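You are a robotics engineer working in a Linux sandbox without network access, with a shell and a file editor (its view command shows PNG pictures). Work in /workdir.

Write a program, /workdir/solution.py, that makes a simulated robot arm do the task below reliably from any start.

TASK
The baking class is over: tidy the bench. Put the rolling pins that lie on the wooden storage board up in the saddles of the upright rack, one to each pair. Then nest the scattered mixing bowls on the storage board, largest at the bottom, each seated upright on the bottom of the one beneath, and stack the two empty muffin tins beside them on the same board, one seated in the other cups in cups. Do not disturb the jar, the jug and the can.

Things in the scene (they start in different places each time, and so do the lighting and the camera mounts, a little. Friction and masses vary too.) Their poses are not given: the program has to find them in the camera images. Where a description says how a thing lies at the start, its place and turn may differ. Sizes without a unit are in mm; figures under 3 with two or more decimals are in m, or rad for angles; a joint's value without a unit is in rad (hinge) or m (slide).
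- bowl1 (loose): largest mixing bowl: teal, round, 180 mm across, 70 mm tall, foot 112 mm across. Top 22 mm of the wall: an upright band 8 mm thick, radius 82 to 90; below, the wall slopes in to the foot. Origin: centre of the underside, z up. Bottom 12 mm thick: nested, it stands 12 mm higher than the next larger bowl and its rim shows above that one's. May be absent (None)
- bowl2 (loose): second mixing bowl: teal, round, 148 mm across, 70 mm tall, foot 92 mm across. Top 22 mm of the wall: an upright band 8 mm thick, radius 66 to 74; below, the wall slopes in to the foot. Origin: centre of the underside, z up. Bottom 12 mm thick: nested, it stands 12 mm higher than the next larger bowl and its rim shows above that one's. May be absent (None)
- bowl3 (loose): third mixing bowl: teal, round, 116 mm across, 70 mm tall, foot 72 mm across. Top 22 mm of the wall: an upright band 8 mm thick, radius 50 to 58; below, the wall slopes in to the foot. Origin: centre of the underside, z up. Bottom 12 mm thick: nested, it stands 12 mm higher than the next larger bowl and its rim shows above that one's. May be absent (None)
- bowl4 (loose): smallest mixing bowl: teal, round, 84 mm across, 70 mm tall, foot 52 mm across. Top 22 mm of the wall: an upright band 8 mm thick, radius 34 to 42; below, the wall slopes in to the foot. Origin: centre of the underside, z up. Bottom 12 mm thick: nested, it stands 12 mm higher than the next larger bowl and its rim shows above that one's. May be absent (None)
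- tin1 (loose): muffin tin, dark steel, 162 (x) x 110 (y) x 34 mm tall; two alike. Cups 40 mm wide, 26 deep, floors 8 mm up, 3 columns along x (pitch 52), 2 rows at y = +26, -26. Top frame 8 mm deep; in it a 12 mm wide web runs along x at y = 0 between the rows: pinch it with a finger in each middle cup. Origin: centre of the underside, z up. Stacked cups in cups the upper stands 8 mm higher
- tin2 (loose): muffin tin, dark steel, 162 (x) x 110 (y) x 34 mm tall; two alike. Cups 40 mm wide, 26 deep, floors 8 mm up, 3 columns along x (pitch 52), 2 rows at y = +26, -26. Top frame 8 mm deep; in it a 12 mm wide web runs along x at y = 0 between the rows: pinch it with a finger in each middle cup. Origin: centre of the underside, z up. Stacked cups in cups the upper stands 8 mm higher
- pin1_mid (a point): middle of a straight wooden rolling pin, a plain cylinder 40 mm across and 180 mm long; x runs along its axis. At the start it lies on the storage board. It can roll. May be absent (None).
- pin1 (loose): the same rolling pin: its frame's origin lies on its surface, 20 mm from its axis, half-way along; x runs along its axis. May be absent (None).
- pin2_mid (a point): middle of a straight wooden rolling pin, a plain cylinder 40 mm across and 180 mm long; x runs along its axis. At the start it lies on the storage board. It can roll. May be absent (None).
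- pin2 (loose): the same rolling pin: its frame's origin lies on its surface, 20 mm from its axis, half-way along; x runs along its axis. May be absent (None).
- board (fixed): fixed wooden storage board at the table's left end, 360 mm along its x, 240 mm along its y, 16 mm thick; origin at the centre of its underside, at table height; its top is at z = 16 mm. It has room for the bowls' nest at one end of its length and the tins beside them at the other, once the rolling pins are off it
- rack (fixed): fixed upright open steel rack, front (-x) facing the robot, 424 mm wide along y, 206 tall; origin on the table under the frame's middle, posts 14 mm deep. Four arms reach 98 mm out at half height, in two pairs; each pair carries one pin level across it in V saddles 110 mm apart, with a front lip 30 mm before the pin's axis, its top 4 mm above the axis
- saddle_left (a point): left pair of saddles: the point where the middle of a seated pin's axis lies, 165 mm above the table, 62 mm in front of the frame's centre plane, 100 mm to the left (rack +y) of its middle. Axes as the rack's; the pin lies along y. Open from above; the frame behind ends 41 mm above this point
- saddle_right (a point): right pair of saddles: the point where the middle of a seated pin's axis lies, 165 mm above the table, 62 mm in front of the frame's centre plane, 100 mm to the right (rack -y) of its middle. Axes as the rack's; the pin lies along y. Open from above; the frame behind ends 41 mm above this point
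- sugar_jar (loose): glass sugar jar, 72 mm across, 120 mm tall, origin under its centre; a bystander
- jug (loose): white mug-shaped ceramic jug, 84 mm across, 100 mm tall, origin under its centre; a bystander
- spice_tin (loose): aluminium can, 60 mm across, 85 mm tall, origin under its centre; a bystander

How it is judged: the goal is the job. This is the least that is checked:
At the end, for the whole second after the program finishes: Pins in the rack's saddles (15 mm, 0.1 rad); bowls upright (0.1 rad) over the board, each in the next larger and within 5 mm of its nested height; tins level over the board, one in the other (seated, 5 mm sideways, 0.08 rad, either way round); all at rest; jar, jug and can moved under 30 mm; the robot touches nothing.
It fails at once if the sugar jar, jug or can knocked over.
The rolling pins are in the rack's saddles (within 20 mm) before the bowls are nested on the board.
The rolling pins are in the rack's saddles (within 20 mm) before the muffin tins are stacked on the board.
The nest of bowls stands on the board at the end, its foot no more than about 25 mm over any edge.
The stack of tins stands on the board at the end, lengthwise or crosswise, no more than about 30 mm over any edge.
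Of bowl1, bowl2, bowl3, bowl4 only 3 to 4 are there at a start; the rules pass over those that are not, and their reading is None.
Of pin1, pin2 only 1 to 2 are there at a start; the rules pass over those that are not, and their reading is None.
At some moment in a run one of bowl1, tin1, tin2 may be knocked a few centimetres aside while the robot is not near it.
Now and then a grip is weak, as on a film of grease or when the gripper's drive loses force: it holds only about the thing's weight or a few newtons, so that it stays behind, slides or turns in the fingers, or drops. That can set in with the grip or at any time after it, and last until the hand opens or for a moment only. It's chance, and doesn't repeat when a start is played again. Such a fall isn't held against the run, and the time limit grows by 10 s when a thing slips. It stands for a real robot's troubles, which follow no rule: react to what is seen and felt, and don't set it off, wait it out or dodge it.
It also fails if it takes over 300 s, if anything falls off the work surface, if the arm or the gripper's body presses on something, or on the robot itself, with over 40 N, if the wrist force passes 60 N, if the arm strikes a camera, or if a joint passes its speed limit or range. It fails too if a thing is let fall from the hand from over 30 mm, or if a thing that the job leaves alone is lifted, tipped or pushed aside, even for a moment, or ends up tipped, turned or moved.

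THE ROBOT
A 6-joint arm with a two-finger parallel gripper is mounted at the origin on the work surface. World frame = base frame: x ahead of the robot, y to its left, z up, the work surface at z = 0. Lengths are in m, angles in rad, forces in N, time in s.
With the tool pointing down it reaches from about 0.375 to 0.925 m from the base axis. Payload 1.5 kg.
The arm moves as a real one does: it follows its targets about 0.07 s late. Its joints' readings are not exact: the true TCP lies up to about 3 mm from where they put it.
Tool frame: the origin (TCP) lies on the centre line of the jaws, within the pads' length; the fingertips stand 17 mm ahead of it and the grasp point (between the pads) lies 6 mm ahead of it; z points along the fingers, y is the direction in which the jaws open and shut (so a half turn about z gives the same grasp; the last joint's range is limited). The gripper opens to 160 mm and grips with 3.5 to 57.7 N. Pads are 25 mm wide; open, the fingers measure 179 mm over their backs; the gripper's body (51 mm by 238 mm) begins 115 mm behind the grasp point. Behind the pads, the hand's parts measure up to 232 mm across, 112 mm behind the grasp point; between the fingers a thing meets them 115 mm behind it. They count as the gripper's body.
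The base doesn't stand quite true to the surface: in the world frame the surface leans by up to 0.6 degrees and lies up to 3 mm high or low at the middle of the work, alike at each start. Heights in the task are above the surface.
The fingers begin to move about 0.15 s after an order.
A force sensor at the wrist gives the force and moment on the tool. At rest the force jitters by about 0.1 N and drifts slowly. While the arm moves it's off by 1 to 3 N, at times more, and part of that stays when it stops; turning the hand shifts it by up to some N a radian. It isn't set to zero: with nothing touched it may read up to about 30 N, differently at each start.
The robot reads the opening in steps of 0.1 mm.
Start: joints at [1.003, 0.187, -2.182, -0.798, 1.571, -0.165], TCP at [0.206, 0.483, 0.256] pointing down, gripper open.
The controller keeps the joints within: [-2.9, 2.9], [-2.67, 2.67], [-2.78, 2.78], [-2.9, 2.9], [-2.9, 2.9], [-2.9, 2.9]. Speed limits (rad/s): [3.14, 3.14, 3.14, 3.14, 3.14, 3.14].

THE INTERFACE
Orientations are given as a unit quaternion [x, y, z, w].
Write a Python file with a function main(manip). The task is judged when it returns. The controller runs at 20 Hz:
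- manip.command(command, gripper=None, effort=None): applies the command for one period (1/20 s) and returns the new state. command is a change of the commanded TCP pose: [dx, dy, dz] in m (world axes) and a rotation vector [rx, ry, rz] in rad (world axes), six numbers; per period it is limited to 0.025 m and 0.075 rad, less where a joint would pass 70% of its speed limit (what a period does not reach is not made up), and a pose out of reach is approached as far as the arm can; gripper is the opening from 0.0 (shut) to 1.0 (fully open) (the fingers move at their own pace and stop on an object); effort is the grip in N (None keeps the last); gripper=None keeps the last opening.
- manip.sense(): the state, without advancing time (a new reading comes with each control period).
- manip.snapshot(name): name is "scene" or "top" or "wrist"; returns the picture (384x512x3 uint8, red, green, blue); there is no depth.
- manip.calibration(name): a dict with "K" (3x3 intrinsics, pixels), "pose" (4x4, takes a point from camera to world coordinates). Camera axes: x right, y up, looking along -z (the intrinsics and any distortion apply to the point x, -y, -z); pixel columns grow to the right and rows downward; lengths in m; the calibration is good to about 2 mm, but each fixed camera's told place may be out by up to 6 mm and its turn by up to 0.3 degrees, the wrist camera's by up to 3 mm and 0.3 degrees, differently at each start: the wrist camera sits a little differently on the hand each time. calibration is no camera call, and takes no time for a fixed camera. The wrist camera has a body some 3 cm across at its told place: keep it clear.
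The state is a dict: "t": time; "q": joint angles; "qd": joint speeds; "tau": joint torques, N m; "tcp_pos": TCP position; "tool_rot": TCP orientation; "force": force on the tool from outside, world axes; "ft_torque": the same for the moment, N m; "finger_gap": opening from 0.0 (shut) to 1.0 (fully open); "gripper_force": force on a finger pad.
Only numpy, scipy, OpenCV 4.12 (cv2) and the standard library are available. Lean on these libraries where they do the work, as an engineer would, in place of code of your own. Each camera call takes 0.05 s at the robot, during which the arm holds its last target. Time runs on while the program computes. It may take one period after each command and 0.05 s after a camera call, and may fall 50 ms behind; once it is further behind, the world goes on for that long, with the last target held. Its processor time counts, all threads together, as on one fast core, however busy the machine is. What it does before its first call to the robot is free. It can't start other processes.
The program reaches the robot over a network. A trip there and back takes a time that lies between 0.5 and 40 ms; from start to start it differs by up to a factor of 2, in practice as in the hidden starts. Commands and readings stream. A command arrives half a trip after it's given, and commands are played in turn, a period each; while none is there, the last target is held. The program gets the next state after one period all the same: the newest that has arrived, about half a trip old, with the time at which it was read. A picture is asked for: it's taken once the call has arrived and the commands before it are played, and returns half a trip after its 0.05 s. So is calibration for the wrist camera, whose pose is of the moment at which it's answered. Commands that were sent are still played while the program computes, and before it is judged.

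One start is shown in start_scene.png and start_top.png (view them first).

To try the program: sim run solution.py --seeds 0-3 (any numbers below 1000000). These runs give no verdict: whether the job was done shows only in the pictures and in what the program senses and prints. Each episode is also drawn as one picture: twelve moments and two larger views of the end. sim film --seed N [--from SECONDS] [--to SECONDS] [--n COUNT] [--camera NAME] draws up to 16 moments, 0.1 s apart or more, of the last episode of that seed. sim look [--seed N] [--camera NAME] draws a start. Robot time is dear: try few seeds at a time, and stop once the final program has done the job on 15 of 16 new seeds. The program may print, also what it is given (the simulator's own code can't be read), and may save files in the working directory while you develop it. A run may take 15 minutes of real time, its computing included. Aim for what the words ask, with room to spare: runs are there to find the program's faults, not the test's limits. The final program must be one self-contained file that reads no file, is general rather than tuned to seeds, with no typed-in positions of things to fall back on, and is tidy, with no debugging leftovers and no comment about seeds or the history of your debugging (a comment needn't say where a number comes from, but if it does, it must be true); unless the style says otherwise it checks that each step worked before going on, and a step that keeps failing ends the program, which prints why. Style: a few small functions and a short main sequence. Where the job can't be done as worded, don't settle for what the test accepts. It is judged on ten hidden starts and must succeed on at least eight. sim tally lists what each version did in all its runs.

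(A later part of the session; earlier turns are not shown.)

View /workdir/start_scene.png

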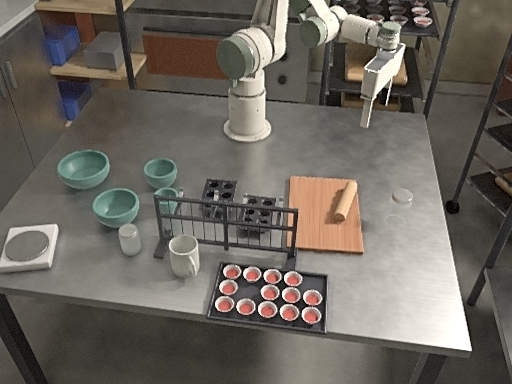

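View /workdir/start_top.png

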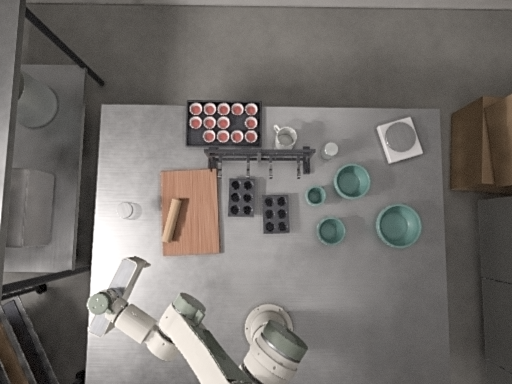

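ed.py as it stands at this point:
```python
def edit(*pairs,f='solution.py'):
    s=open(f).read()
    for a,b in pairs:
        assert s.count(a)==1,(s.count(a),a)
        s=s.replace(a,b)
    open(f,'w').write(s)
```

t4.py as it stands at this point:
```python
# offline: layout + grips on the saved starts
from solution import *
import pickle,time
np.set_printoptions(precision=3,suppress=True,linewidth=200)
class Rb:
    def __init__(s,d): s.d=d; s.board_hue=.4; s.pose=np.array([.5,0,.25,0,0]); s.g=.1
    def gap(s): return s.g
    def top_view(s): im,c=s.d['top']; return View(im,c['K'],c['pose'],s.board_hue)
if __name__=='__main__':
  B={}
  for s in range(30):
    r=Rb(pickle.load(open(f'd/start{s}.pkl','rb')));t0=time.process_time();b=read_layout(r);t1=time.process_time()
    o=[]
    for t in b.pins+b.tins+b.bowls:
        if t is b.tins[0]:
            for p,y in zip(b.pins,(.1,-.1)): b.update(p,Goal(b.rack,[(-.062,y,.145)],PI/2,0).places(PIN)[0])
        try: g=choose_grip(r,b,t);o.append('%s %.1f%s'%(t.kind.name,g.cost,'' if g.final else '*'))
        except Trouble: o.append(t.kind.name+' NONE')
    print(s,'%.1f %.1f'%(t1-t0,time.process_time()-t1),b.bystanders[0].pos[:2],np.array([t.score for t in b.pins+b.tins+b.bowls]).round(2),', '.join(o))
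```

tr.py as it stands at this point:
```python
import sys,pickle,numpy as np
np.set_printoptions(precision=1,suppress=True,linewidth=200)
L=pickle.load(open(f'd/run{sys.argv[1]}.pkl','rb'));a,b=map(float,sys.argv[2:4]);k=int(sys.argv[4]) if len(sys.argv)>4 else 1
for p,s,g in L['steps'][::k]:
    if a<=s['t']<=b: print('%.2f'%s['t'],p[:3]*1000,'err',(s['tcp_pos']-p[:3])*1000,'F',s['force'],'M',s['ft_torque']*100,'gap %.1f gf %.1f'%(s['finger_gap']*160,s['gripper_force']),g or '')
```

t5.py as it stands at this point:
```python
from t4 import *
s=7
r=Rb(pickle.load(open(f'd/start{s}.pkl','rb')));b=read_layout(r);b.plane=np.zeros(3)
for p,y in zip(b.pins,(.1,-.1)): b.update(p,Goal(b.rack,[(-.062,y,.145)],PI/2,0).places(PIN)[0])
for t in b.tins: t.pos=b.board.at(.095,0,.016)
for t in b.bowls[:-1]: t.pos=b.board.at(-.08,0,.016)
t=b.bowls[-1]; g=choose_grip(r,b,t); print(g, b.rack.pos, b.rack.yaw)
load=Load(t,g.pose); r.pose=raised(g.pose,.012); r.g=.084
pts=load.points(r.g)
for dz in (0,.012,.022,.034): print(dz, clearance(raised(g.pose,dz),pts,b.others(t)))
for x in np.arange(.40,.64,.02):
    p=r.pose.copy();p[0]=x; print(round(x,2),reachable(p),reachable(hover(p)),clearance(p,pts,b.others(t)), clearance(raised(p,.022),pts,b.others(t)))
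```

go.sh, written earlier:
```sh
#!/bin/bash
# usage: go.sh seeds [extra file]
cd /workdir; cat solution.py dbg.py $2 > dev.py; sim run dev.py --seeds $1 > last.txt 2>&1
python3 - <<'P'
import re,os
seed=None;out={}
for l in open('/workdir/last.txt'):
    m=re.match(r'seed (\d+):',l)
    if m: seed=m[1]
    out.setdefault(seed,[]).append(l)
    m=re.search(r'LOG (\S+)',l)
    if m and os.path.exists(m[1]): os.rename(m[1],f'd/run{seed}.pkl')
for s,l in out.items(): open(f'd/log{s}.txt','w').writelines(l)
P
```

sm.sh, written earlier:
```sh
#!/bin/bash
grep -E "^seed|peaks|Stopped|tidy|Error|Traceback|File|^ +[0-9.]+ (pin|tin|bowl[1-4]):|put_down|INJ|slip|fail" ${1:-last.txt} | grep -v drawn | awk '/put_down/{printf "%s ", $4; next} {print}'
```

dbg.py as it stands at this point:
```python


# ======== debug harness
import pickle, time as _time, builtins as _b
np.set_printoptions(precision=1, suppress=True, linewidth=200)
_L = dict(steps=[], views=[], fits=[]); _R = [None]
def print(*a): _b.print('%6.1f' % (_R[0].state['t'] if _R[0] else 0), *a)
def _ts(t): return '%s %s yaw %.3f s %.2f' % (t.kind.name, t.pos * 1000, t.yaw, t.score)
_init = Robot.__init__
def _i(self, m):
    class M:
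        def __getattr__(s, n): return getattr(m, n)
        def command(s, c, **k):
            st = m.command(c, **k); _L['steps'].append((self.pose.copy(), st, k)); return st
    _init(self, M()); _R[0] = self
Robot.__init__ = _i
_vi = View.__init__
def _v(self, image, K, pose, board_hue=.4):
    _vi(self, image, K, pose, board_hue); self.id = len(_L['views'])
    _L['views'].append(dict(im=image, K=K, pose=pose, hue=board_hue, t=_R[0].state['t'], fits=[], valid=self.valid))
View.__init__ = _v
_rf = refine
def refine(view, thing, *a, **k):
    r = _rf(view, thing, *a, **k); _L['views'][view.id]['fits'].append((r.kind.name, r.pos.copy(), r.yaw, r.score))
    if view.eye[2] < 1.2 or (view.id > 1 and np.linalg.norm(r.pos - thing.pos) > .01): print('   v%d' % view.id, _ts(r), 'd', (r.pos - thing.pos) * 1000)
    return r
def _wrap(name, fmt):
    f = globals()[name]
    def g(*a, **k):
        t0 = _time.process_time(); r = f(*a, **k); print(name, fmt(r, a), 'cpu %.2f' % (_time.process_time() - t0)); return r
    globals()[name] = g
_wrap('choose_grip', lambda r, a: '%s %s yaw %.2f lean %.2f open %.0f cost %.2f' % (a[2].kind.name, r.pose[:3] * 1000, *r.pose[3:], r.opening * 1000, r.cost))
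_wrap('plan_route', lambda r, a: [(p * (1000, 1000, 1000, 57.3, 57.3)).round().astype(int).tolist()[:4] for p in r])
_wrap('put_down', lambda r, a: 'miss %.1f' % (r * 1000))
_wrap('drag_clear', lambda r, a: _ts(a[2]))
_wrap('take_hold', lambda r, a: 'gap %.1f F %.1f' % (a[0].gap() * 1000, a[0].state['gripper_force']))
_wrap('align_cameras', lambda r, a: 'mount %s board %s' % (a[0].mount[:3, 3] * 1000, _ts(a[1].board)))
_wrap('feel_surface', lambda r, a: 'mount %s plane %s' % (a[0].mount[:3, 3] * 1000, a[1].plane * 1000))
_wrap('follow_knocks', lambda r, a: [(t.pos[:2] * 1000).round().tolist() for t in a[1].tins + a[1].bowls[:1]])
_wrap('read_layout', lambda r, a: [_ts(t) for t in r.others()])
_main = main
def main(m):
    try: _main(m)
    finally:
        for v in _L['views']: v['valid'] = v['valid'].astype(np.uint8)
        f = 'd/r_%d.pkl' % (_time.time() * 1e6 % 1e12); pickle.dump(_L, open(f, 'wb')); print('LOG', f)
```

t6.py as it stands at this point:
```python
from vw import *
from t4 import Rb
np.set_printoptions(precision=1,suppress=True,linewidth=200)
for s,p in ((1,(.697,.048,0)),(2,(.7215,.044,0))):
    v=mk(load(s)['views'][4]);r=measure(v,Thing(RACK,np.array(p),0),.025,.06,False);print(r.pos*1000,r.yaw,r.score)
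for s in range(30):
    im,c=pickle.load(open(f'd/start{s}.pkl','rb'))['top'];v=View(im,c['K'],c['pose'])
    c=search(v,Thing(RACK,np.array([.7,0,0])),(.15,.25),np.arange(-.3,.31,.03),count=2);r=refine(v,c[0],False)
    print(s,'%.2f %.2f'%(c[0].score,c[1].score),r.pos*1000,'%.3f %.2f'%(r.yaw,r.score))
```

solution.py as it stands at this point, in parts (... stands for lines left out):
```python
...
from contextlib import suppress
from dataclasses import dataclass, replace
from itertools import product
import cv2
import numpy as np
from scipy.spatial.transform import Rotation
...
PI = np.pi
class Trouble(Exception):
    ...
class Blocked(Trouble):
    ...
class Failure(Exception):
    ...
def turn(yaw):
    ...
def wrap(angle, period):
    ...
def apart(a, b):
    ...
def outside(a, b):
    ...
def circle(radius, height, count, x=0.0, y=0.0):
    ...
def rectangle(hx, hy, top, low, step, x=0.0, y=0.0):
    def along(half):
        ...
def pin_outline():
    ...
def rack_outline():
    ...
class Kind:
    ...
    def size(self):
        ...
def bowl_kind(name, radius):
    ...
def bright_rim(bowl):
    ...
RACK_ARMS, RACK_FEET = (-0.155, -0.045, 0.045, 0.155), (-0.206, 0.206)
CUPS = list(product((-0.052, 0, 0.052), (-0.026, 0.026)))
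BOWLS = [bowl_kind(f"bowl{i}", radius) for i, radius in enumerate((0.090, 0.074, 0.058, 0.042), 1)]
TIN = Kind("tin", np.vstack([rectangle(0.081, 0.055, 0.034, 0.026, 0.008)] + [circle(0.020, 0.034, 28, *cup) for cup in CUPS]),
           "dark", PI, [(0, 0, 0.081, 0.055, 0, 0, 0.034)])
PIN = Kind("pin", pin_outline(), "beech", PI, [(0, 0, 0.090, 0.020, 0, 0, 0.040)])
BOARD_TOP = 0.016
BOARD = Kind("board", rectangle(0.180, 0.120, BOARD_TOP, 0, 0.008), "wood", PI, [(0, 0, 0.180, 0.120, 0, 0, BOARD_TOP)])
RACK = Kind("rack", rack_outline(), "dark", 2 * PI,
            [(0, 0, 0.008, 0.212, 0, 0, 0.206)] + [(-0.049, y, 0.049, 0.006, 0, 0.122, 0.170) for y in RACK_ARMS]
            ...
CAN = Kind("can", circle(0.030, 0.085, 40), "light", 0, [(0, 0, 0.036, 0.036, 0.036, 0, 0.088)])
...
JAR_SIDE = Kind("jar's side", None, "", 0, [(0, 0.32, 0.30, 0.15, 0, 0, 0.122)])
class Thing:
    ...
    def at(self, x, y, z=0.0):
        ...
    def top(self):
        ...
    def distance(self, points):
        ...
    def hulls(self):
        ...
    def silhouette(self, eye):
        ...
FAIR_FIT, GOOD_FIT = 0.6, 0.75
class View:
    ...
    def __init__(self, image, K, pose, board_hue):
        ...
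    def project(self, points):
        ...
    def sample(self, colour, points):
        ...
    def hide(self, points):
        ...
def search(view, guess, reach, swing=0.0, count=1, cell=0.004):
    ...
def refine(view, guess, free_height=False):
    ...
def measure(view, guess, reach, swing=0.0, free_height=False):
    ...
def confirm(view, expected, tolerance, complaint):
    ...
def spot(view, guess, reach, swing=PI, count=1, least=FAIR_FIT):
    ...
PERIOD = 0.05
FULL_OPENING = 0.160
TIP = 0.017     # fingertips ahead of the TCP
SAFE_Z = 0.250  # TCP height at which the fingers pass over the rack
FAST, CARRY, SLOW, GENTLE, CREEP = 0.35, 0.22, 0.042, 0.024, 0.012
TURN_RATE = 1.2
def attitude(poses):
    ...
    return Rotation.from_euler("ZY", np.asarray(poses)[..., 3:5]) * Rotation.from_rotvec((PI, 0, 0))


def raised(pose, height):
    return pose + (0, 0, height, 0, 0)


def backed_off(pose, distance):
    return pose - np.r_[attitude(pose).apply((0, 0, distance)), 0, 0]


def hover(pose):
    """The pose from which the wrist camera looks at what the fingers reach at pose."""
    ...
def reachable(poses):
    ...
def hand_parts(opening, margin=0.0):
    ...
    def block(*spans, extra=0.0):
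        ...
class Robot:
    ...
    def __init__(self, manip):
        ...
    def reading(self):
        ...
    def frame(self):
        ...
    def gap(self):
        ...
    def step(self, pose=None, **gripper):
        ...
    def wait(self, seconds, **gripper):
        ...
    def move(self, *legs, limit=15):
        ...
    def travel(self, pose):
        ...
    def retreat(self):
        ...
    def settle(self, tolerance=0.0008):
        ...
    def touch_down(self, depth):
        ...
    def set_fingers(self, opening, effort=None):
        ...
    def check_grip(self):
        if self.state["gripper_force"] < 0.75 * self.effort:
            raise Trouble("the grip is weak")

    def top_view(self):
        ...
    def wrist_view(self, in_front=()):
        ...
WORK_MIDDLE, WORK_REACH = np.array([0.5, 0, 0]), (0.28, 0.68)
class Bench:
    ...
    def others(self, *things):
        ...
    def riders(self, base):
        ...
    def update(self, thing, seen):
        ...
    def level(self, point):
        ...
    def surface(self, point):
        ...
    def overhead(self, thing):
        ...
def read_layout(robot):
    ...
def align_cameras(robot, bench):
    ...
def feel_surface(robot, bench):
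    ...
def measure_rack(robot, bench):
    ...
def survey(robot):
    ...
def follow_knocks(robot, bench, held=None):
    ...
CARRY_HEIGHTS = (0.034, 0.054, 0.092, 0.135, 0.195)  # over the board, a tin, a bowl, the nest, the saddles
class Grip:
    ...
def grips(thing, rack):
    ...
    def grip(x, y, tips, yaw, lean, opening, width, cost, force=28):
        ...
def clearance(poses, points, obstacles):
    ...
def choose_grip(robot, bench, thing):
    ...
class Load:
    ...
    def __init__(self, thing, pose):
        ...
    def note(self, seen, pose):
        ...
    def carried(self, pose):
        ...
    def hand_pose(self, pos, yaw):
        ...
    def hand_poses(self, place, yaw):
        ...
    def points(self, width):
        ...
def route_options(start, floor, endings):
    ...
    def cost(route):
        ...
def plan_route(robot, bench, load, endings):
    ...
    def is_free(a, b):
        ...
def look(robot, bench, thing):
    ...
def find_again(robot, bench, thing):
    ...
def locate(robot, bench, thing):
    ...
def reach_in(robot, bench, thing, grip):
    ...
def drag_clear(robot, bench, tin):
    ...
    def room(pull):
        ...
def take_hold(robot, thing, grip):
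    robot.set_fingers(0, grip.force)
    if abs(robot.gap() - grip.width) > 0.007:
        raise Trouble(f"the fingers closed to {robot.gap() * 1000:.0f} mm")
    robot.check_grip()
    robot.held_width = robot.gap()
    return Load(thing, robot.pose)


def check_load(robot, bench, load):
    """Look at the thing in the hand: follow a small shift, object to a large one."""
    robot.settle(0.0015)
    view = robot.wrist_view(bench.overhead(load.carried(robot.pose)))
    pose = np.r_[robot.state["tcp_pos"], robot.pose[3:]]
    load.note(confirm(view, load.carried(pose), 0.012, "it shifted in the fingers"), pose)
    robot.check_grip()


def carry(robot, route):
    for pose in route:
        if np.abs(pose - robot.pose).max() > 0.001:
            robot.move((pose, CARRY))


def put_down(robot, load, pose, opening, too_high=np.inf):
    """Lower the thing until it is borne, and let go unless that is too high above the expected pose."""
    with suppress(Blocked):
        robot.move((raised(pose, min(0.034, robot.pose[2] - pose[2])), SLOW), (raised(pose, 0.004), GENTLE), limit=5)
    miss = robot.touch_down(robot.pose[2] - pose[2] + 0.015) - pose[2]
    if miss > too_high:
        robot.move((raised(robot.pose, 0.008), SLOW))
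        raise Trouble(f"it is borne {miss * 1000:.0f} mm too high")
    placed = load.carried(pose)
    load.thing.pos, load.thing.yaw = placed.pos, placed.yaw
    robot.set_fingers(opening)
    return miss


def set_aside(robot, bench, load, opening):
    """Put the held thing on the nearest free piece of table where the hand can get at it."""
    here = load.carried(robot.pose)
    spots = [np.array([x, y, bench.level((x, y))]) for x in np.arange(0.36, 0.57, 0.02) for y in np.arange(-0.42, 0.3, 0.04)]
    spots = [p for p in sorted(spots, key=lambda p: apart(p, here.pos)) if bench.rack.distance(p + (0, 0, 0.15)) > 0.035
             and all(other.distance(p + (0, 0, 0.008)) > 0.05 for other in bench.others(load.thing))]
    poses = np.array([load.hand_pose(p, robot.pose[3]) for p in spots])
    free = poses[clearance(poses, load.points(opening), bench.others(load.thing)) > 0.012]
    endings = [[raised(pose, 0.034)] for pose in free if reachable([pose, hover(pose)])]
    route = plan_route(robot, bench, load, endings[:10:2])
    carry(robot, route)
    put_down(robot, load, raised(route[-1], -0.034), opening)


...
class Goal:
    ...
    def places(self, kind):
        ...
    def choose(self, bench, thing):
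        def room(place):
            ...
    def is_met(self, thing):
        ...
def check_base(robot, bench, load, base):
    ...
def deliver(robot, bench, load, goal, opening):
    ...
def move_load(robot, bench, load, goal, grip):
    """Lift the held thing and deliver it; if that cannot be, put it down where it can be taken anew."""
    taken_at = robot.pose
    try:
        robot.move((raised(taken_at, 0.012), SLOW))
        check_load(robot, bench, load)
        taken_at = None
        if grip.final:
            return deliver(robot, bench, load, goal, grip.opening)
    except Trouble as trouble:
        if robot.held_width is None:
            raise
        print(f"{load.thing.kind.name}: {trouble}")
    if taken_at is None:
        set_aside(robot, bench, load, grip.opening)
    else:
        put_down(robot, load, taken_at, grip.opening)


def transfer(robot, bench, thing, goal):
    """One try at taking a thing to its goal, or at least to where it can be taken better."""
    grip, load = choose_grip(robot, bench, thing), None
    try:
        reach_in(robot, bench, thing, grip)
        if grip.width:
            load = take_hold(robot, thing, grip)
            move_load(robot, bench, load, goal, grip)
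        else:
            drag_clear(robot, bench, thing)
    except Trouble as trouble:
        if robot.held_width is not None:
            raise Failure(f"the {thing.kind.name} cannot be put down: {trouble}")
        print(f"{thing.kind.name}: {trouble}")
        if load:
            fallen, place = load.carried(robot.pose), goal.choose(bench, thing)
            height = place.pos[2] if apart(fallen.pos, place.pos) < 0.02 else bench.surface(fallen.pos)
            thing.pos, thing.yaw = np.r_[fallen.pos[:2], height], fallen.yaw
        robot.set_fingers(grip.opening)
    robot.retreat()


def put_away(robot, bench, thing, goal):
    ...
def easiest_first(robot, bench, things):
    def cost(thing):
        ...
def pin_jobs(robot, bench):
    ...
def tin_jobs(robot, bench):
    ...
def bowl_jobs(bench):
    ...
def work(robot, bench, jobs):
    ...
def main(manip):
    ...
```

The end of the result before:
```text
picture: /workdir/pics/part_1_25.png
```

```bash
cd /workdir && python3 - <<'E'
from ed import edit
edit(
('''        if self.state["gripper_force"] < 0.75 * self.effort:''','''        if self.state["gripper_force"] < 0.6 * self.effort:'''),
('''def backed_off(pose, distance):''','''def upright(pose):
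    return pose * (1, 1, 1, 1, 0)


def backed_off(pose, distance):'''),
('''    robot.check_grip()
    robot.held_width = robot.gap()
    return Load(thing, robot.pose)
''','''    robot.check_grip()
    robot.held_width = robot.gap()
    return Load(thing, robot.pose)


def lift(robot, bench, load):
    """Raise the thing a little; if it does not come along firmly, lower it and let go."""
    start = robot.pose
    try:
        for height in np.linspace(0, 0.012, 10):
            robot.step(raised(start, height))
            robot.check_grip()
        check_load(robot, bench, load)
        robot.check_grip()
    except Trouble:
        if robot.held_width is not None:
            robot.held_width = None
            with suppress(Blocked):
                robot.move((start, GENTLE), limit=5)
        raise
'''),
('''"it shifted in the fingers"), pose)
    robot.check_grip()
''','''"it shifted in the fingers"), pose)
'''),
('''    free = poses[clearance(poses, load.points(opening), bench.others(load.thing)) > 0.012]
    endings = [[raised(pose, 0.034)] for pose in free if reachable([pose, hover(pose)])]
    route = plan_route(robot, bench, load, endings[:10:2])
    carry(robot, route)
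    put_down(robot, load, raised(route[-1], -0.034), opening)
''','''    room = np.minimum(clearance(poses, load.points(opening), bench.others(load.thing)),
                      clearance(upright(poses), np.vstack(hand_parts(opening)), bench.others(load.thing)))
    endings = [[raised(pose, 0.034)] for pose in poses[room > 0.012] if reachable([pose, hover(upright(pose))])]
    route = plan_route(robot, bench, load, endings[:10:2])
    carry(robot, route)
    put_down(robot, load, raised(route[-1], -0.034), opening)
    robot.move((upright(raised(robot.pose, 0.003)), SLOW))
'''),
('''    """Lift the held thing and deliver it; if that cannot be, put it down where it can be taken anew."""
    taken_at = robot.pose
    try:
        robot.move((raised(taken_at, 0.012), SLOW))
        check_load(robot, bench, load)
        taken_at = None
        if grip.final:
            return deliver(robot, bench, load, goal, grip.opening)
    except Trouble as trouble:
        if robot.held_width is None:
            raise
        print(f"{load.thing.kind.name}: {trouble}")
    if taken_at is None:
        set_aside(robot, bench, load, grip.opening)
    else:
        put_down(robot, load, taken_at, grip.opening)
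''','''    """Deliver the lifted thing; if that cannot be, put it down where it can be taken anew."""
    try:
        if grip.final:
            return deliver(robot, bench, load, goal, grip.opening)
    except Trouble as trouble:
        if robot.held_width is None:
            raise
        print(f"{load.thing.kind.name}: {trouble}")
    set_aside(robot, bench, load, grip.opening)
'''),
('''            load = take_hold(robot, thing, grip)
''','''            load = take_hold(robot, thing, grip)
            lift(robot, bench, load)
'''),
('''    robot.set_fingers(opening)
    return miss
''','''    robot.set_fingers(opening)
'''),
)
edit(("_wrap('put_down', lambda r, a: 'miss %.1f' % (r * 1000))","_wrap('put_down', lambda r, a: 'miss %.1f' % ((a[0].pose[2] - .0007 - a[2][2]) * 1000))"),f='dbg.py')
E
cat > t6.py <<'E'
# offline: routes for every thing on the saved starts, with a fake robot
import solution as S
from t4 import *
class Done(Exception): pass
def carry(r,route): r.route=route; raise Done
S.carry=carry; S.follow_knocks=lambda *a:None
rng=np.random.default_rng(0)
for s in range(30):
    r=Rb(pickle.load(open(f'd/start{s}.pkl','rb')));b=read_layout(r);b.plane=np.zeros(3);o=[]
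    for mk in (lambda:pin_jobs(r,b),lambda:tin_jobs(r,b),lambda:bowl_jobs(b)):
      for t,goal in mk():
        for k in range(3):
            try: g=choose_grip(r,b,t)
            except Trouble: o.append(t.kind.name+' NOGRIP'); break
            if not g.width: t.pos=t.pos+(-.1,0,0); o.append('drag'); continue
            load=Load(t,g.pose); r.pose=raised(g.pose,.012); r.g=g.width; t0=time.process_time()
            try: (deliver(r,b,load,goal,g.opening) if g.final else set_aside(r,b,load,g.opening))
            except Done: pass
            except Trouble as e: o.append(t.kind.name+' FAIL'); break
            dt=time.process_time()-t0
            o.append('%s%s z%.0f%s'%(t.kind.name,'' if g.final else '*',1000*load.carried(r.route[0]).pos[2],' cpu%.1f'%dt if dt>1.5 else ''))
            r.pose=hover(upright(r.route[-1]))
            if g.final: break
            c=load.carried(raised(r.route[-1],-.034)); t.pos,t.yaw=c.pos,c.yaw
        p=goal.choose(b,t); t.pos,t.yaw=p.pos,p.yaw
    print(s,', '.join(o),flush=True)
E
python3 t6.py
```

```text
0 pin z195, tin z34, tin z34, bowl1 z92, bowl2 z92, bowl3 z34, bowl4 z34
1 pin z54, tin z54, drag, tin z34, bowl1 z92, bowl2 z92, bowl3 z34, bowl4 z34
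2 pin z34, tin z54, tin z34, bowl1 z92, bowl2 z92, bowl3 z34, bowl4 z34
3 pin z195, tin z34, tin z34, bowl1 z92, bowl2 z34, bowl3 z34
4 pin z195, tin z54, tin z34, bowl1 z92, bowl2 z92, bowl3 z34
5 pin z54, tin z54, tin z34, bowl1 z92, bowl3 z92, bowl4 z34
6 pin z54, tin z34, tin z34, bowl1 z92, bowl2 z92, bowl3 z34, bowl4 z34
7 pin z54, pin z195, tin z34, tin z34, bowl1 z92, bowl2 z34, bowl4* z34, bowl4 z34
8 pin z34, tin z54, tin z34, bowl1 z92, bowl2 z92, bowl3 z34, bowl4 z34
9 pin z195, tin z54, tin z34, bowl1 z92, bowl2 z92, bowl3 z34, bowl4 z34
10 pin z34, tin z54, tin z34, bowl1 z92, bowl2 z34, bowl3 z34
11 pin z54, tin z54, drag, tin z34, bowl1 z92, bowl3 z34, bowl4 z34
12 pin z195, tin z54, tin z34, bowl1 z92, bowl2 z92, bowl3 z34, bowl4 z34
13 pin z34, tin z54, tin z34, bowl1 z92, bowl2 z92, bowl3 z34, bowl4 z34
14 pin z195, tin z54, tin z34, bowl1 z34, bowl2 z92, bowl4 z34
15 pin z54, tin z54, tin z34, bowl1 z92, bowl2 z92, bowl3 z34, bowl4 z34
16 pin z92, pin z195, tin z34, tin z34, bowl1 z92, bowl2 z92, bowl3 z34, bowl4 z34
17 pin z54, pin z195, tin z54, tin z34, bowl1 z92, bowl3 z34, bowl4 z34
18 pin z195, tin z54, tin z34, bowl1 z92, bowl2 z92, bowl3 z34, bowl4 z34
19 pin z92, tin z54, tin z34, bowl1 z92, bowl2 z92, bowl3 z34, bowl4 z34
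20 pin z54, tin z54, tin z34, bowl1 z92, bowl2 z92, bowl3 z34, bowl4 z34
21 pin z92, pin z195, tin z34, tin z34, bowl1 z92, bowl2 z92, bowl3 z34, bowl4 z34
22 pin z92, pin z34, tin z54, tin z34, bowl1 z92, bowl2 z92, bowl3 z34, bowl4 z34
23 pin z195, tin z54, tin z34, bowl1 z92, bowl2 z92, bowl3 z34, bowl4 z34
24 pin z54, pin z54, tin z54, tin z34, bowl1 z92, bowl2 z92, bowl3 z34, bowl4 z34
25 pin z195, pin z54, tin z34, tin z54, bowl1 z92, bowl2 z92, bowl3 z34, bowl4 z34
26 pin z54, pin z54, tin z34, tin z34, bowl1 z92, bowl2 z34, bowl4 z34
27 pin z54, pin z54, tin z34, tin z34, bowl1 z92, bowl2 z34, bowl4 z34
28 pin z92, pin z195, tin z34, tin z92, bowl1 z92, bowl2 z34, bowl3 z34, bowl4 z34
29 pin z54, pin z34, tin z54, tin z34, bowl1 z92, bowl2 z92, bowl3 z34, bowl4 z34
```

```bash
cd /workdir && ./go.sh 7,100,101,102; ./sm.sh; grep drawn last.txt
```

```text
seed 7: ran (148.82 s, 3.61 s of it while the program computed)
  peaks (forces smoothed over 0.04 s; joint_speed as a share of its limit): {'wrist_N': 17.72, 'joint_speed': 0.47}
5.4 1.0 0.0 0.7 -0.4 -0.5      147.3 Stopped: the bowl4 cannot be put down: there is no free way to carry it
seed 100: ran (196.22 s, 3.81 s of it while the program computed)
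  peaks (forces smoothed over 0.04 s; joint_speed as a share of its limit): {'wrist_N': 25.44, 'joint_speed': 0.51}
      34.5 pin: the grip is weak
4.1 0.3 0.2 0.7 0.4 4.7 0.1 0.1      194.8 The bench is tidy.
seed 101: ran (150.05 s, 2.7 s of it while the program computed)
  peaks (forces smoothed over 0.04 s; joint_speed as a share of its limit): {'wrist_N': 17.8, 'joint_speed': 0.48}
-0.2 0.4 0.8 0.7 -3.7 0.4      148.6 The bench is tidy.
seed 102: ran (162.26 s, 3.54 s of it while the program computed)
  peaks (forces smoothed over 0.04 s; joint_speed as a share of its limit): {'wrist_N': 14.79, 'joint_speed': 0.48}
2.0 0.4 3.9       89.4 bowl1: it shifted in the fingers
0.7 -0.2      138.4 bowl4: the grip is weak
0.1      160.9 The bench is tidy.
seed 7 drawn, picture: /workdir/pics/film_51_7.png
seed 100 drawn, picture: /workdir/pics/film_51_100.png
seed 101 drawn, picture: /workdir/pics/film_51_101.png
seed 102 drawn, picture: /workdir/pics/film_51_102.png
```

```bash
cd /workdir && grep -E "can |rack" d/log7.txt | head -3; tail -12 d/log7.txt; grep -B6 -A12 "shifted" d/log102.txt; grep -B12 -A4 "miss 4.7" d/log100.txt; grep -B12 -A4 "miss -3.7" d/log101.txt
```

```text
       0.0 read_layout ['board [483.9 335.7   0. ] yaw -0.064 s 1.00', 'rack [712.   35.7   0. ] yaw 0.023 s 0.80', 'pin [562.9 319.6  16. ] yaw -1.331 s 1.00', 'pin [388.  363.7  16. ] yaw 0.248 s 0.96', 'tin [ 413.2 -127.6    0. ] yaw -0.967 s 0.93', 'tin [541.4  15.7   0. ] yaw 0.420 s 0.84', 'bowl1 [ 568.1 -406.8    0. ] yaw 0.000 s 1.00', 'bowl2 [ 337.5 -314.9    0. ] yaw 0.000 s 1.00', 'bowl4 [634.7 -95.8   0. ] yaw 0.000 s 1.00', 'can [ 747.1 -233.5    0. ] yaw 0.000 s 0.00', "jar's side [483.9 335.7   0. ] yaw -0.064 s 1.00"] cpu 2.37
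      24.2    v4 rack [713.7  38.4  -1. ] yaw 0.031 s 0.71 d [-1.5  1.8  0. ]
     138.0 put_down miss -0.5 cpu 0.05
     139.6    v42 bowl2 [405.9 344.6  27.5] yaw 1.085 s 0.91 d [1.  0.6 2.9]
     139.6    v42 bowl2 [405.1 344.9  24.6] yaw 1.085 s 0.96 d [-0.8  0.2  0. ]
     139.6 choose_grip bowl4 [627.  -94.1  64.5] yaw 0.26 lean -0.50 open 106 cost 5.05 cpu 0.27
     141.8    v43 bowl4 [635.4 -96.2  -2.2] yaw 0.000 s 1.00 d [ 3.5  1.8 -1.8]
     141.8    v43 bowl4 [634.9 -96.3  -0.4] yaw 0.000 s 1.00 d [-0.5 -0.1  0. ]
     141.8 choose_grip bowl4 [627.  -98.4  64.5] yaw 0.26 lean -0.50 open 106 cost 5.04 cpu 0.24
     144.2    v44 bowl4 [635.  -96.3  -0.4] yaw 0.000 s 1.00 d [ 0.1 -0.   0. ]
     146.6 take_hold gap 84.3 F 28.0 cpu 0.01
     147.3    v45 bowl4 [635.2 -95.6  12.2] yaw 0.000 s 0.56 d [0.1 0.9 0. ]
     147.3 Stopped: the bowl4 cannot be put down: there is no free way to carry it
     147.3 LOG d/r_227604807883.pkl
      83.0    v24 bowl1 [ 627.1 -365.     0.3] yaw 0.000 s 1.00 d [ 1.7  0.3 -1.4]
      83.0    v24 bowl1 [ 626.8 -365.1    1.7] yaw 0.000 s 1.00 d [-0.2 -0.1  0. ]
      83.0 choose_grip bowl1 [ 540.8 -365.1   73.7] yaw -1.57 lean -0.00 open 30 cost 0.10 cpu 0.01
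      85.3    v25 bowl1 [ 627.1 -365.2    1.7] yaw 0.000 s 1.00 d [ 0.2 -0.1  0. ]
      87.7 take_hold gap 8.1 F 49.1 cpu 0.01
      88.5    v26 bowl1 [ 626.2 -352.9   13.5] yaw 0.000 s 0.94 d [-0.4 12.1  0. ]
      89.4 bowl1: it shifted in the fingers
      91.1 choose_grip bowl1 [ 541.1 -365.2   73.7] yaw -1.57 lean -0.00 open 30 cost 0.10 cpu 0.01
      92.3    v27 bowl1 [ 627.4 -355.1    0.4] yaw 0.000 s 1.00 d [ 0.4  1.1 -1.3]
      92.3    v27 bowl1 [ 627.2 -355.3    1.7] yaw 0.000 s 1.00 d [-0.2 -0.2  0. ]
      92.3 choose_grip bowl1 [ 541.2 -355.3   73.7] yaw -1.57 lean -0.00 open 30 cost 0.10 cpu 0.02
      94.8    v28 bowl1 [ 627.6 -354.7    1.7] yaw 0.000 s 1.00 d [0.5 0.6 0. ]
      97.3 take_hold gap 8.0 F 44.8 cpu 0.01
      98.1    v29 bowl1 [ 626.8 -352.3   13.9] yaw 0.000 s 1.00 d [-0.7  2.4  0. ]
      98.1 follow_knocks [[572.0, 351.0], [572.0, 351.0], [628.0, -355.0]] cpu 0.03
      98.1 plan_route [[542, -355, 164, -90], [440, -250, 164, -90], [374, 275, 164, -17], [374, 275, 104, -17]] cpu 0.75
     104.5    v31 bowl1 [397.2 356.6  33.2] yaw 1.271 s 1.00 d [-0.4 -0.3  0. ]
     107.3 put_down miss 0.7 cpu 0.03
     109.7    v32 bowl1 [398.7 357.5   8.6] yaw 1.271 s 1.00 d [-1.1  0.5 -3.8]
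     132.0    v37 bowl1 [402.9 341.9  12.5] yaw 1.009 s 1.00 d [ 0.  -0.5  0. ]
     132.0 choose_grip bowl2 [ 606.6 -352.    78.6] yaw -0.26 lean -0.00 open 160 cost 0.03 cpu 0.02
     134.8    v38 bowl2 [ 608.1 -357.9    1. ] yaw 0.000 s 1.00 d [ 1.5  0.1 -0.5]
     134.8    v38 bowl2 [ 608.2 -357.9    1.6] yaw 0.000 s 1.00 d [ 0.1 -0.   0. ]
     134.8 choose_grip bowl2 [ 608.2 -357.9   78.6] yaw -0.26 lean -0.00 open 160 cost 0.03 cpu 0.02
     136.6    v39 bowl2 [ 607.9 -357.6    1.6] yaw 0.000 s 1.00 d [-0.3  0.3  0. ]
     139.1 take_hold gap 144.9 F 27.9 cpu 0.01
     139.9    v40 bowl2 [ 607.5 -356.9   13.7] yaw 0.000 s 1.00 d [-0.1  0.8  0. ]
     139.9 follow_knocks [[576.0, 356.0], [577.0, 356.0], [403.0, 342.0]] cpu 0.04
     139.9 plan_route [[608, -358, 169, -15], [355, 163, 169, -15], [355, 163, 175, -15], [403, 341, 175, -15]] cpu 0.50
     144.8    v42 bowl2 [355.2 164.   98.8] yaw -0.000 s 0.86 d [-0.4  0.2  0. ]
     145.0    v43 bowl1 [402.5 343.2  12.5] yaw 1.009 s 0.81 d [-0.4  1.3  0. ]
     150.1 put_down miss 4.7 cpu 0.07
     151.7    v44 bowl2 [403.8 339.7  26.7] yaw 0.000 s 1.00 d [ 0.9 -2.1  2.2]
     151.7    v44 bowl2 [403.3 339.9  24.5] yaw 0.000 s 1.00 d [-0.5  0.2  0. ]
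     151.7 choose_grip bowl3 [ 559.8 -186.5   77.3] yaw 0.00 lean 0.00 open 138 cost 0.08 cpu 0.02
     154.0    v45 bowl3 [ 561.5 -191.2   -0.4] yaw 0.000 s 1.00 d [-1.3  1.2 -0.7]
     105.3    v29 bowl1 [339.3 328.5  12.4] yaw 1.871 s 0.96 d [ 0.3 -0.2  0. ]
     105.3 choose_grip bowl3 [ 450.1 -266.8   77.8] yaw 0.26 lean 0.00 open 138 cost 0.09 cpu 0.02
     108.2    v30 bowl3 [ 450.2 -273.6    0.4] yaw 0.000 s 1.00 d [ 0.2 -0.8 -0.3]
     108.2    v30 bowl3 [ 450.3 -273.6    0.8] yaw 0.000 s 1.00 d [0.1 0.  0. ]
     108.2 choose_grip bowl3 [ 450.3 -273.6   77.8] yaw 0.26 lean 0.00 open 138 cost 0.08 cpu 0.02
     110.3    v31 bowl3 [ 450.  -272.9    0.8] yaw 0.000 s 1.00 d [-0.3  0.7  0. ]
     112.8 take_hold gap 116.1 F 28.0 cpu 0.01
     113.6    v32 bowl3 [ 449.9 -272.    13.1] yaw 0.000 s 1.00 d [-0.   0.6  0. ]
     113.6 follow_knocks [[512.0, 359.0], [513.0, 360.0], [339.0, 329.0]] cpu 0.04
     113.6 plan_route [[450, -273, 111, 15], [383, 166, 111, 15], [383, 166, 175, 15], [339, 328, 175, 15]] cpu 0.07
     117.7    v34 bowl3 [382.2 165.9  97.8] yaw 0.000 s 1.00 d [-0.  -0.1  0. ]
     117.8    v35 bowl1 [338.8 328.5  12.4] yaw 1.871 s 0.91 d [-0.4 -0.   0. ]
     123.5 put_down miss -3.7 cpu 0.06
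     125.0    v36 bowl3 [340.  329.   27.4] yaw 0.000 s 0.95 d [ 0.8 -2.5  3. ]
     125.0    v36 bowl3 [339.3 329.2  24.4] yaw 0.000 s 0.98 d [-0.8  0.2  0. ]
     125.0 choose_grip bowl4 [ 614.9 -253.3   78.2] yaw 0.79 lean 0.00 open 106 cost 0.22 cpu 0.02
     127.7    v37 bowl4 [ 616.1 -258.2   -2.5] yaw 0.000 s 1.00 d [-1.8 -1.9 -3.7]
```

```bash
cd /workdir && python3 - <<'E'
import pickle,numpy as np
for s in (7,100,101,102):
    L=pickle.load(open(f'd/run{s}.pkl','rb'));eff=None;low=False
    for p,st,g in L['steps']:
        if g.get('effort') and g.get('gripper')==0: eff=g['effort'];t0=st['t'];got=False
        elif g.get('gripper'): eff=None
        if eff and eff>20:
            got=got or st['gripper_force']>.9*eff
            if got and (st['gripper_force']<.8*eff)!=low: low=not low;print(s,'%.2f'%st['t'],'since grip %.1f'%(st['t']-t0),'low' if low else 'ok',round(st['gripper_force'],1))
E
python3 tr.py 100 148.6 150.2 2; python3 tr.py 102 87.2 88.6 1
cat > t5.py <<'E'
from t4 import *
import solution as S
s=7
r=Rb(pickle.load(open(f'd/start{s}.pkl','rb')));b=read_layout(r);b.plane=np.array([2.1,-6.3,-2.3])/1000
b.rack.pos=np.array([.7137,.0384,-.001]);b.rack.yaw=.031
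for p,y in zip(b.pins,(.1,-.1)): b.update(p,Goal(b.rack,[(-.062,y,.145)],PI/2,0).places(PIN)[0])
for t in b.tins: t.pos=b.board.at(.095,0,.016)
for t in b.bowls[:-1]: t.pos=b.board.at(-.08,0,.016)
t=b.bowls[-1];t.pos=np.array([.635,-.0963,-.0004]); g=choose_grip(r,b,t); print(g, b.rack.pos, b.rack.yaw)
load=Load(t,g.pose); r.pose=raised(g.pose,.012); r.g=.0843
pts=load.points(r.g)
for dz in (0,.012,.022,.034): print(dz, clearance(raised(g.pose,dz),pts,b.others(t)))
for x in np.arange(.50,.64,.01):
    p=r.pose.copy();p[0]=x; print(round(x,2),reachable(p),clearance(p,pts,b.others(t)), clearance(raised(p,.022),pts,b.others(t)))
pr=S.plan_route
def f(r,b,l,e): print(np.array(e)); return pr(r,b,l,e)
S.plan_route=f; S.carry=lambda r,route:print(np.array(route))
try: set_aside(r,b,load,g.opening)
except Exception as e: print(e)
E
python3 t5.py
```

```text
100 33.43 since grip 0.5 low 11.4
100 33.58 since grip 0.6 ok 28.0
100 140.93 since grip 2.1 low 17.9
100 141.03 since grip 2.2 ok 28.0
101 112.88 since grip 0.3 low 21.4
101 122.82 since grip 10.2 ok 28.0
102 68.89 since grip 1.3 low 19.2
102 68.94 since grip 1.3 ok 28.0
102 137.91 since grip 0.3 low 11.8
102 145.37 since grip 0.1 ok 28.0
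148.62 [403.4 340.9 114.7] err [ 0.3 -0.2  2.5] F [ 12.5 -16.7  -9.7] M [-15.  -17.7  17.1] gap 144.7 gf 28.0 
148.72 [403.4 340.9 112.4] err [ 0.3 -0.2  2.5] F [ 12.1 -16.5  -9.3] M [-14.9 -17.7  17.4] gap 144.7 gf 28.0 
148.82 [403.4 340.9 110.1] err [ 0.3 -0.2  2.5] F [ 12.6 -16.5  -9.6] M [-14.5 -17.3  17.2] gap 144.7 gf 28.0 
148.92 [403.4 340.9 107.9] err [ 0.3 -0.2  2.3] F [ 12.3 -16.5  -9.4] M [-14.1 -17.4  16.2] gap 144.7 gf 28.0 
149.02 [403.4 340.9 106.3] err [ 0.2 -0.2  1.7] F [ 12.3 -16.4  -9.7] M [-15.5 -17.3  16.7] gap 144.7 gf 28.0 
149.12 [403.4 340.9 105.6] err [ 0.3 -0.2  0.8] F [ 11.9 -17.2  -6.4] M [-22.2  -4.3  18.8] gap 144.7 gf 28.0 
149.22 [403.4 340.9 105.5] err [0.8 0.2 0.8] F [ 11.6 -17.1  -5.5] M [-15.7  -0.6  19. ] gap 144.7 gf 28.0 
149.32 [403.4 340.9 105.5] err [0.9 0.3 0.8] F [ 12.  -17.   -5.4] M [-13.5  -5.2  18.8] gap 144.7 gf 28.0 
149.42 [403.4 340.9 104.9] err [0.8 0.3 1.4] F [ 12.1 -16.9  -5.5] M [ -8.5 -10.2  17.5] gap 144.7 gf 28.0 
149.52 [403.4 340.9 103.7] err [1.  0.4 2.5] F [ 10.8 -17.9  -1.1] M [-23.9  12.5  19.9] gap 144.7 gf 28.0 
149.62 [403.4 340.9 106.9] err [ 1.8  0.9 -0.9] F [ 11.1 -17.9   3.3] M [-9.  12.9 22.3] gap 144.7 gf 28.0 {'gripper': 1.0, 'effort': None}
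149.72 [403.4 340.9 106.9] err [-0.1 -0.2 -0.5] F [ 11.6 -16.7  -7.9] M [-10.9 -16.3  14.8] gap 144.7 gf 28.0 {'gripper': 1.0, 'effort': None}
149.82 [403.4 340.9 106.9] err [-0.1 -0.7 -0.6] F [ 12.5 -17.1  -8.1] M [-19.1 -16.7  16.9] gap 150.2 gf 0.0 {'gripper': 1.0, 'effort': None}
149.92 [403.4 340.9 106.9] err [-0.1 -0.5 -0.5] F [ 12.8 -16.7  -7.9] M [-16.7 -19.1  17.2] gap 158.7 gf 0.0 
150.02 [403.4 340.9 106.9] err [-0.3 -0.5 -0.6] F [ 12.3 -16.5  -8.1] M [-14.8 -15.   16.9] gap 159.8 gf 0.0 
150.12 [403.4 340.9 106.9] err [-0.1 -0.5 -0.4] F [ 12.3 -16.5  -8. ] M [-14.8 -17.3  17.1] gap 159.9 gf 0.0 
87.21 [ 541.1 -365.2   73.7] err [ 0.1 -0.2 -0.1] F [ 13.5 -10.1  -2.1] M [-3.4 -3.9  4.5] gap 30.0 gf 0.0 
87.26 [ 541.1 -365.2   73.7] err [ 0.1 -0.2 -0. ] F [ 13.5 -10.   -1.8] M [-3.3 -2.9  5. ] gap 30.0 gf 0.0 
87.31 [ 541.1 -365.2   73.7] err [ 0.2 -0.3  0.1] F [ 13.5 -10.2  -1.8] M [-3.5 -3.7  6.4] gap 30.0 gf 0.0 {'gripper': 0.0, 'effort': 45}
87.36 [ 541.1 -365.2   73.7] err [ 0.2 -0.3  0. ] F [13.5 -9.9 -2. ] M [-2.6 -4.   5.1] gap 30.0 gf 0.0 {'gripper': 0.0, 'effort': 45}
87.41 [ 541.1 -365.2   73.7] err [ 0.1 -0.3 -0. ] F [13.4 -9.9 -2. ] M [-1.9 -2.5  4.7] gap 30.0 gf 0.0 {'gripper': 0.0, 'effort': 45}
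87.46 [ 541.1 -365.2   73.7] err [ 0.1 -0.3  0. ] F [13.4 -9.8 -1.9] M [-3.2 -3.3  5.3] gap 28.6 gf 0.0 {'gripper': 0.0, 'effort': 45}
87.51 [ 541.1 -365.2   73.7] err [ 0.2 -0.3  0.1] F [ 13.5 -10.   -1.8] M [-3.  -3.3  5.3] gap 21.8 gf 0.0 {'gripper': 0.0, 'effort': 45}
87.56 [ 541.1 -365.2   73.7] err [ 0.1 -0.3  0. ] F [13.5 -9.1 -1.2] M [ 6.  11.9  4.7] gap 12.9 gf 0.7 
87.61 [ 541.1 -365.2   73.7] err [ 0.7 -1.   0.7] F [ 11.7 -10.1  -0.2] M [77.5 13.7 98.2] gap 8.1 gf 52.6 
87.66 [ 541.1 -365.2   73.7] err [ 0.7 -0.3  0.5] F [ 11.6 -11.2  -0.7] M [-12.6   5.7   1.1] gap 8.1 gf 49.2 
87.71 [ 541.1 -365.2   73.7] err [0.9 0.1 0.3] F [14.  -9.6 -1.7] M [ 13.1 -47.    5.2] gap 8.1 gf 49.1 
87.76 [ 541.1 -365.2   73.7] err [ 0.8 -0.5  0.6] F [ 13.3 -10.   -0.9] M [ 11.2 -27.8  11.3] gap 8.1 gf 49.3 
87.81 [ 541.1 -365.2   75.1] err [ 0.8 -0.4 -0.8] F [ 12.8 -10.1  -0.3] M [  4.2 -13.3   6.4] gap 8.1 gf 49.2 
87.86 [ 541.1 -365.2   76.4] err [ 0.7 -0.2 -2.2] F [ 13.7 -10.1  -1.3] M [  0.6 -35.9   4.1] gap 8.1 gf 49.1 
87.91 [ 541.1 -365.2   77.7] err [ 0.5 -0.2 -3. ] F [ 13.9 -10.2  -2.1] M [ -3.  -34.3   4.1] gap 8.1 gf 49.1 
87.96 [ 541.1 -365.2   79.1] err [ 0.3 -0.1 -3. ] F [ 13.9 -10.1  -1.8] M [ -2.9 -23.6   5. ] gap 8.1 gf 48.9 
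88.01 [ 541.1 -365.2   80.4] err [ 0.1 -0.1 -2.9] F [13.6 -9.9 -3. ] M [-4.4 -9.6  5.7] gap 8.0 gf 48.9 
88.06 [ 541.1 -365.2   81.7] err [-0.4 -0.2 -3. ] F [ 13.3 -10.2  -3.7] M [-7.3  8.2  4.2] gap 8.0 gf 48.9 
88.11 [ 541.1 -365.2   83.1] err [-0.6  0.  -3.1] F [ 13.5 -10.   -4.3] M [-4.   7.7  7.4] gap 7.8 gf 46.5 
88.16 [ 541.1 -365.2   84.4] err [-0.7  0.1 -3.2] F [ 12.9 -10.2  -4.3] M [-7.9 18.7  4.2] gap 7.8 gf 46.6 
88.21 [ 541.1 -365.2   85.7] err [-0.6  0.1 -3.1] F [13.4 -9.9 -4.6] M [-4.2 12.5  5.5] gap 7.8 gf 46.6 
88.26 [ 541.1 -365.2   85.7] err [-0.6 -0.1 -1.6] F [13.4 -9.7 -4.4] M [-7.  15.4  4.4] gap 7.8 gf 46.7 
88.31 [ 541.1 -365.2   85.7] err [-0.3 -0.1 -0.2] F [ 13.2 -10.   -3.8] M [-5.3 17.5  6.2] gap 7.8 gf 46.7 
88.36 [ 541.1 -365.2   85.7] err [ 0.2 -0.2  0.6] F [13.8 -9.9 -3. ] M [-6.7  5.5  5.5] gap 7.8 gf 46.6 
88.49 [ 541.1 -365.2   85.7] err [-0.4  0.2 -0.2] F [12.9 -9.9 -4.5] M [-3.3 18.5  4.9] gap 7.8 gf 46.7 
88.54 [ 541.1 -365.2   85.7] err [-0.   0.1  0.2] F [13.8 -9.8 -3.9] M [-5.8  8.3  5.1] gap 7.8 gf 46.6 
88.59 [ 541.1 -365.2   85.6] err [-0.2  0.   0.3] F [13.5 -9.9 -4.2] M [-7.7 13.4  4.8] gap 7.8 gf 46.6 
Grip(pose=array([ 0.627, -0.096,  0.065,  0.   , -0.5  ]), opening=np.float64(0.10600000000000001), width=np.float64(0.08400000000000002), force=28, cost=np.float64(5.0152433599814445), final=False) [ 0.714  0.038 -0.001] 0.031
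0 [0.017]
0.012 [0.014]
0.022 [0.013]
0.034 [0.013]
0.5 False [0.082] [0.074]
0.51 False [0.073] [0.064]
0.52 True [0.065] [0.055]
0.53 True [0.058] [0.046]
0.54 True [0.051] [0.037]
0.55 True [0.045] [0.028]
0.56 True [0.042] [0.022]
0.57 True [0.04] [0.018]
0.58 True [0.039] [0.017]
0.59 True [0.038] [0.017]
0.6 True [0.03] [0.017]
0.61 True [0.023] [0.015]
0.62 True [0.017] [0.013]
0.63 True [0.013] [0.013]
0.64 True [0.013] [0.005]
[[[ 0.552 -0.1    0.098  0.    -0.5  ]]

 [[ 0.552 -0.14   0.099  0.    -0.5  ]]

 [[ 0.532 -0.06   0.098  0.    -0.5  ]]

 [[ 0.552 -0.02   0.098  0.    -0.5  ]]

 [[ 0.512 -0.14   0.099  0.    -0.5  ]]]
[[ 0.627 -0.096  0.099  0.    -0.5  ]
 [ 0.552 -0.1    0.099  0.    -0.5  ]
 [ 0.552 -0.1    0.098  0.    -0.5  ]]
'Rb' object has no attribute 'move'
```

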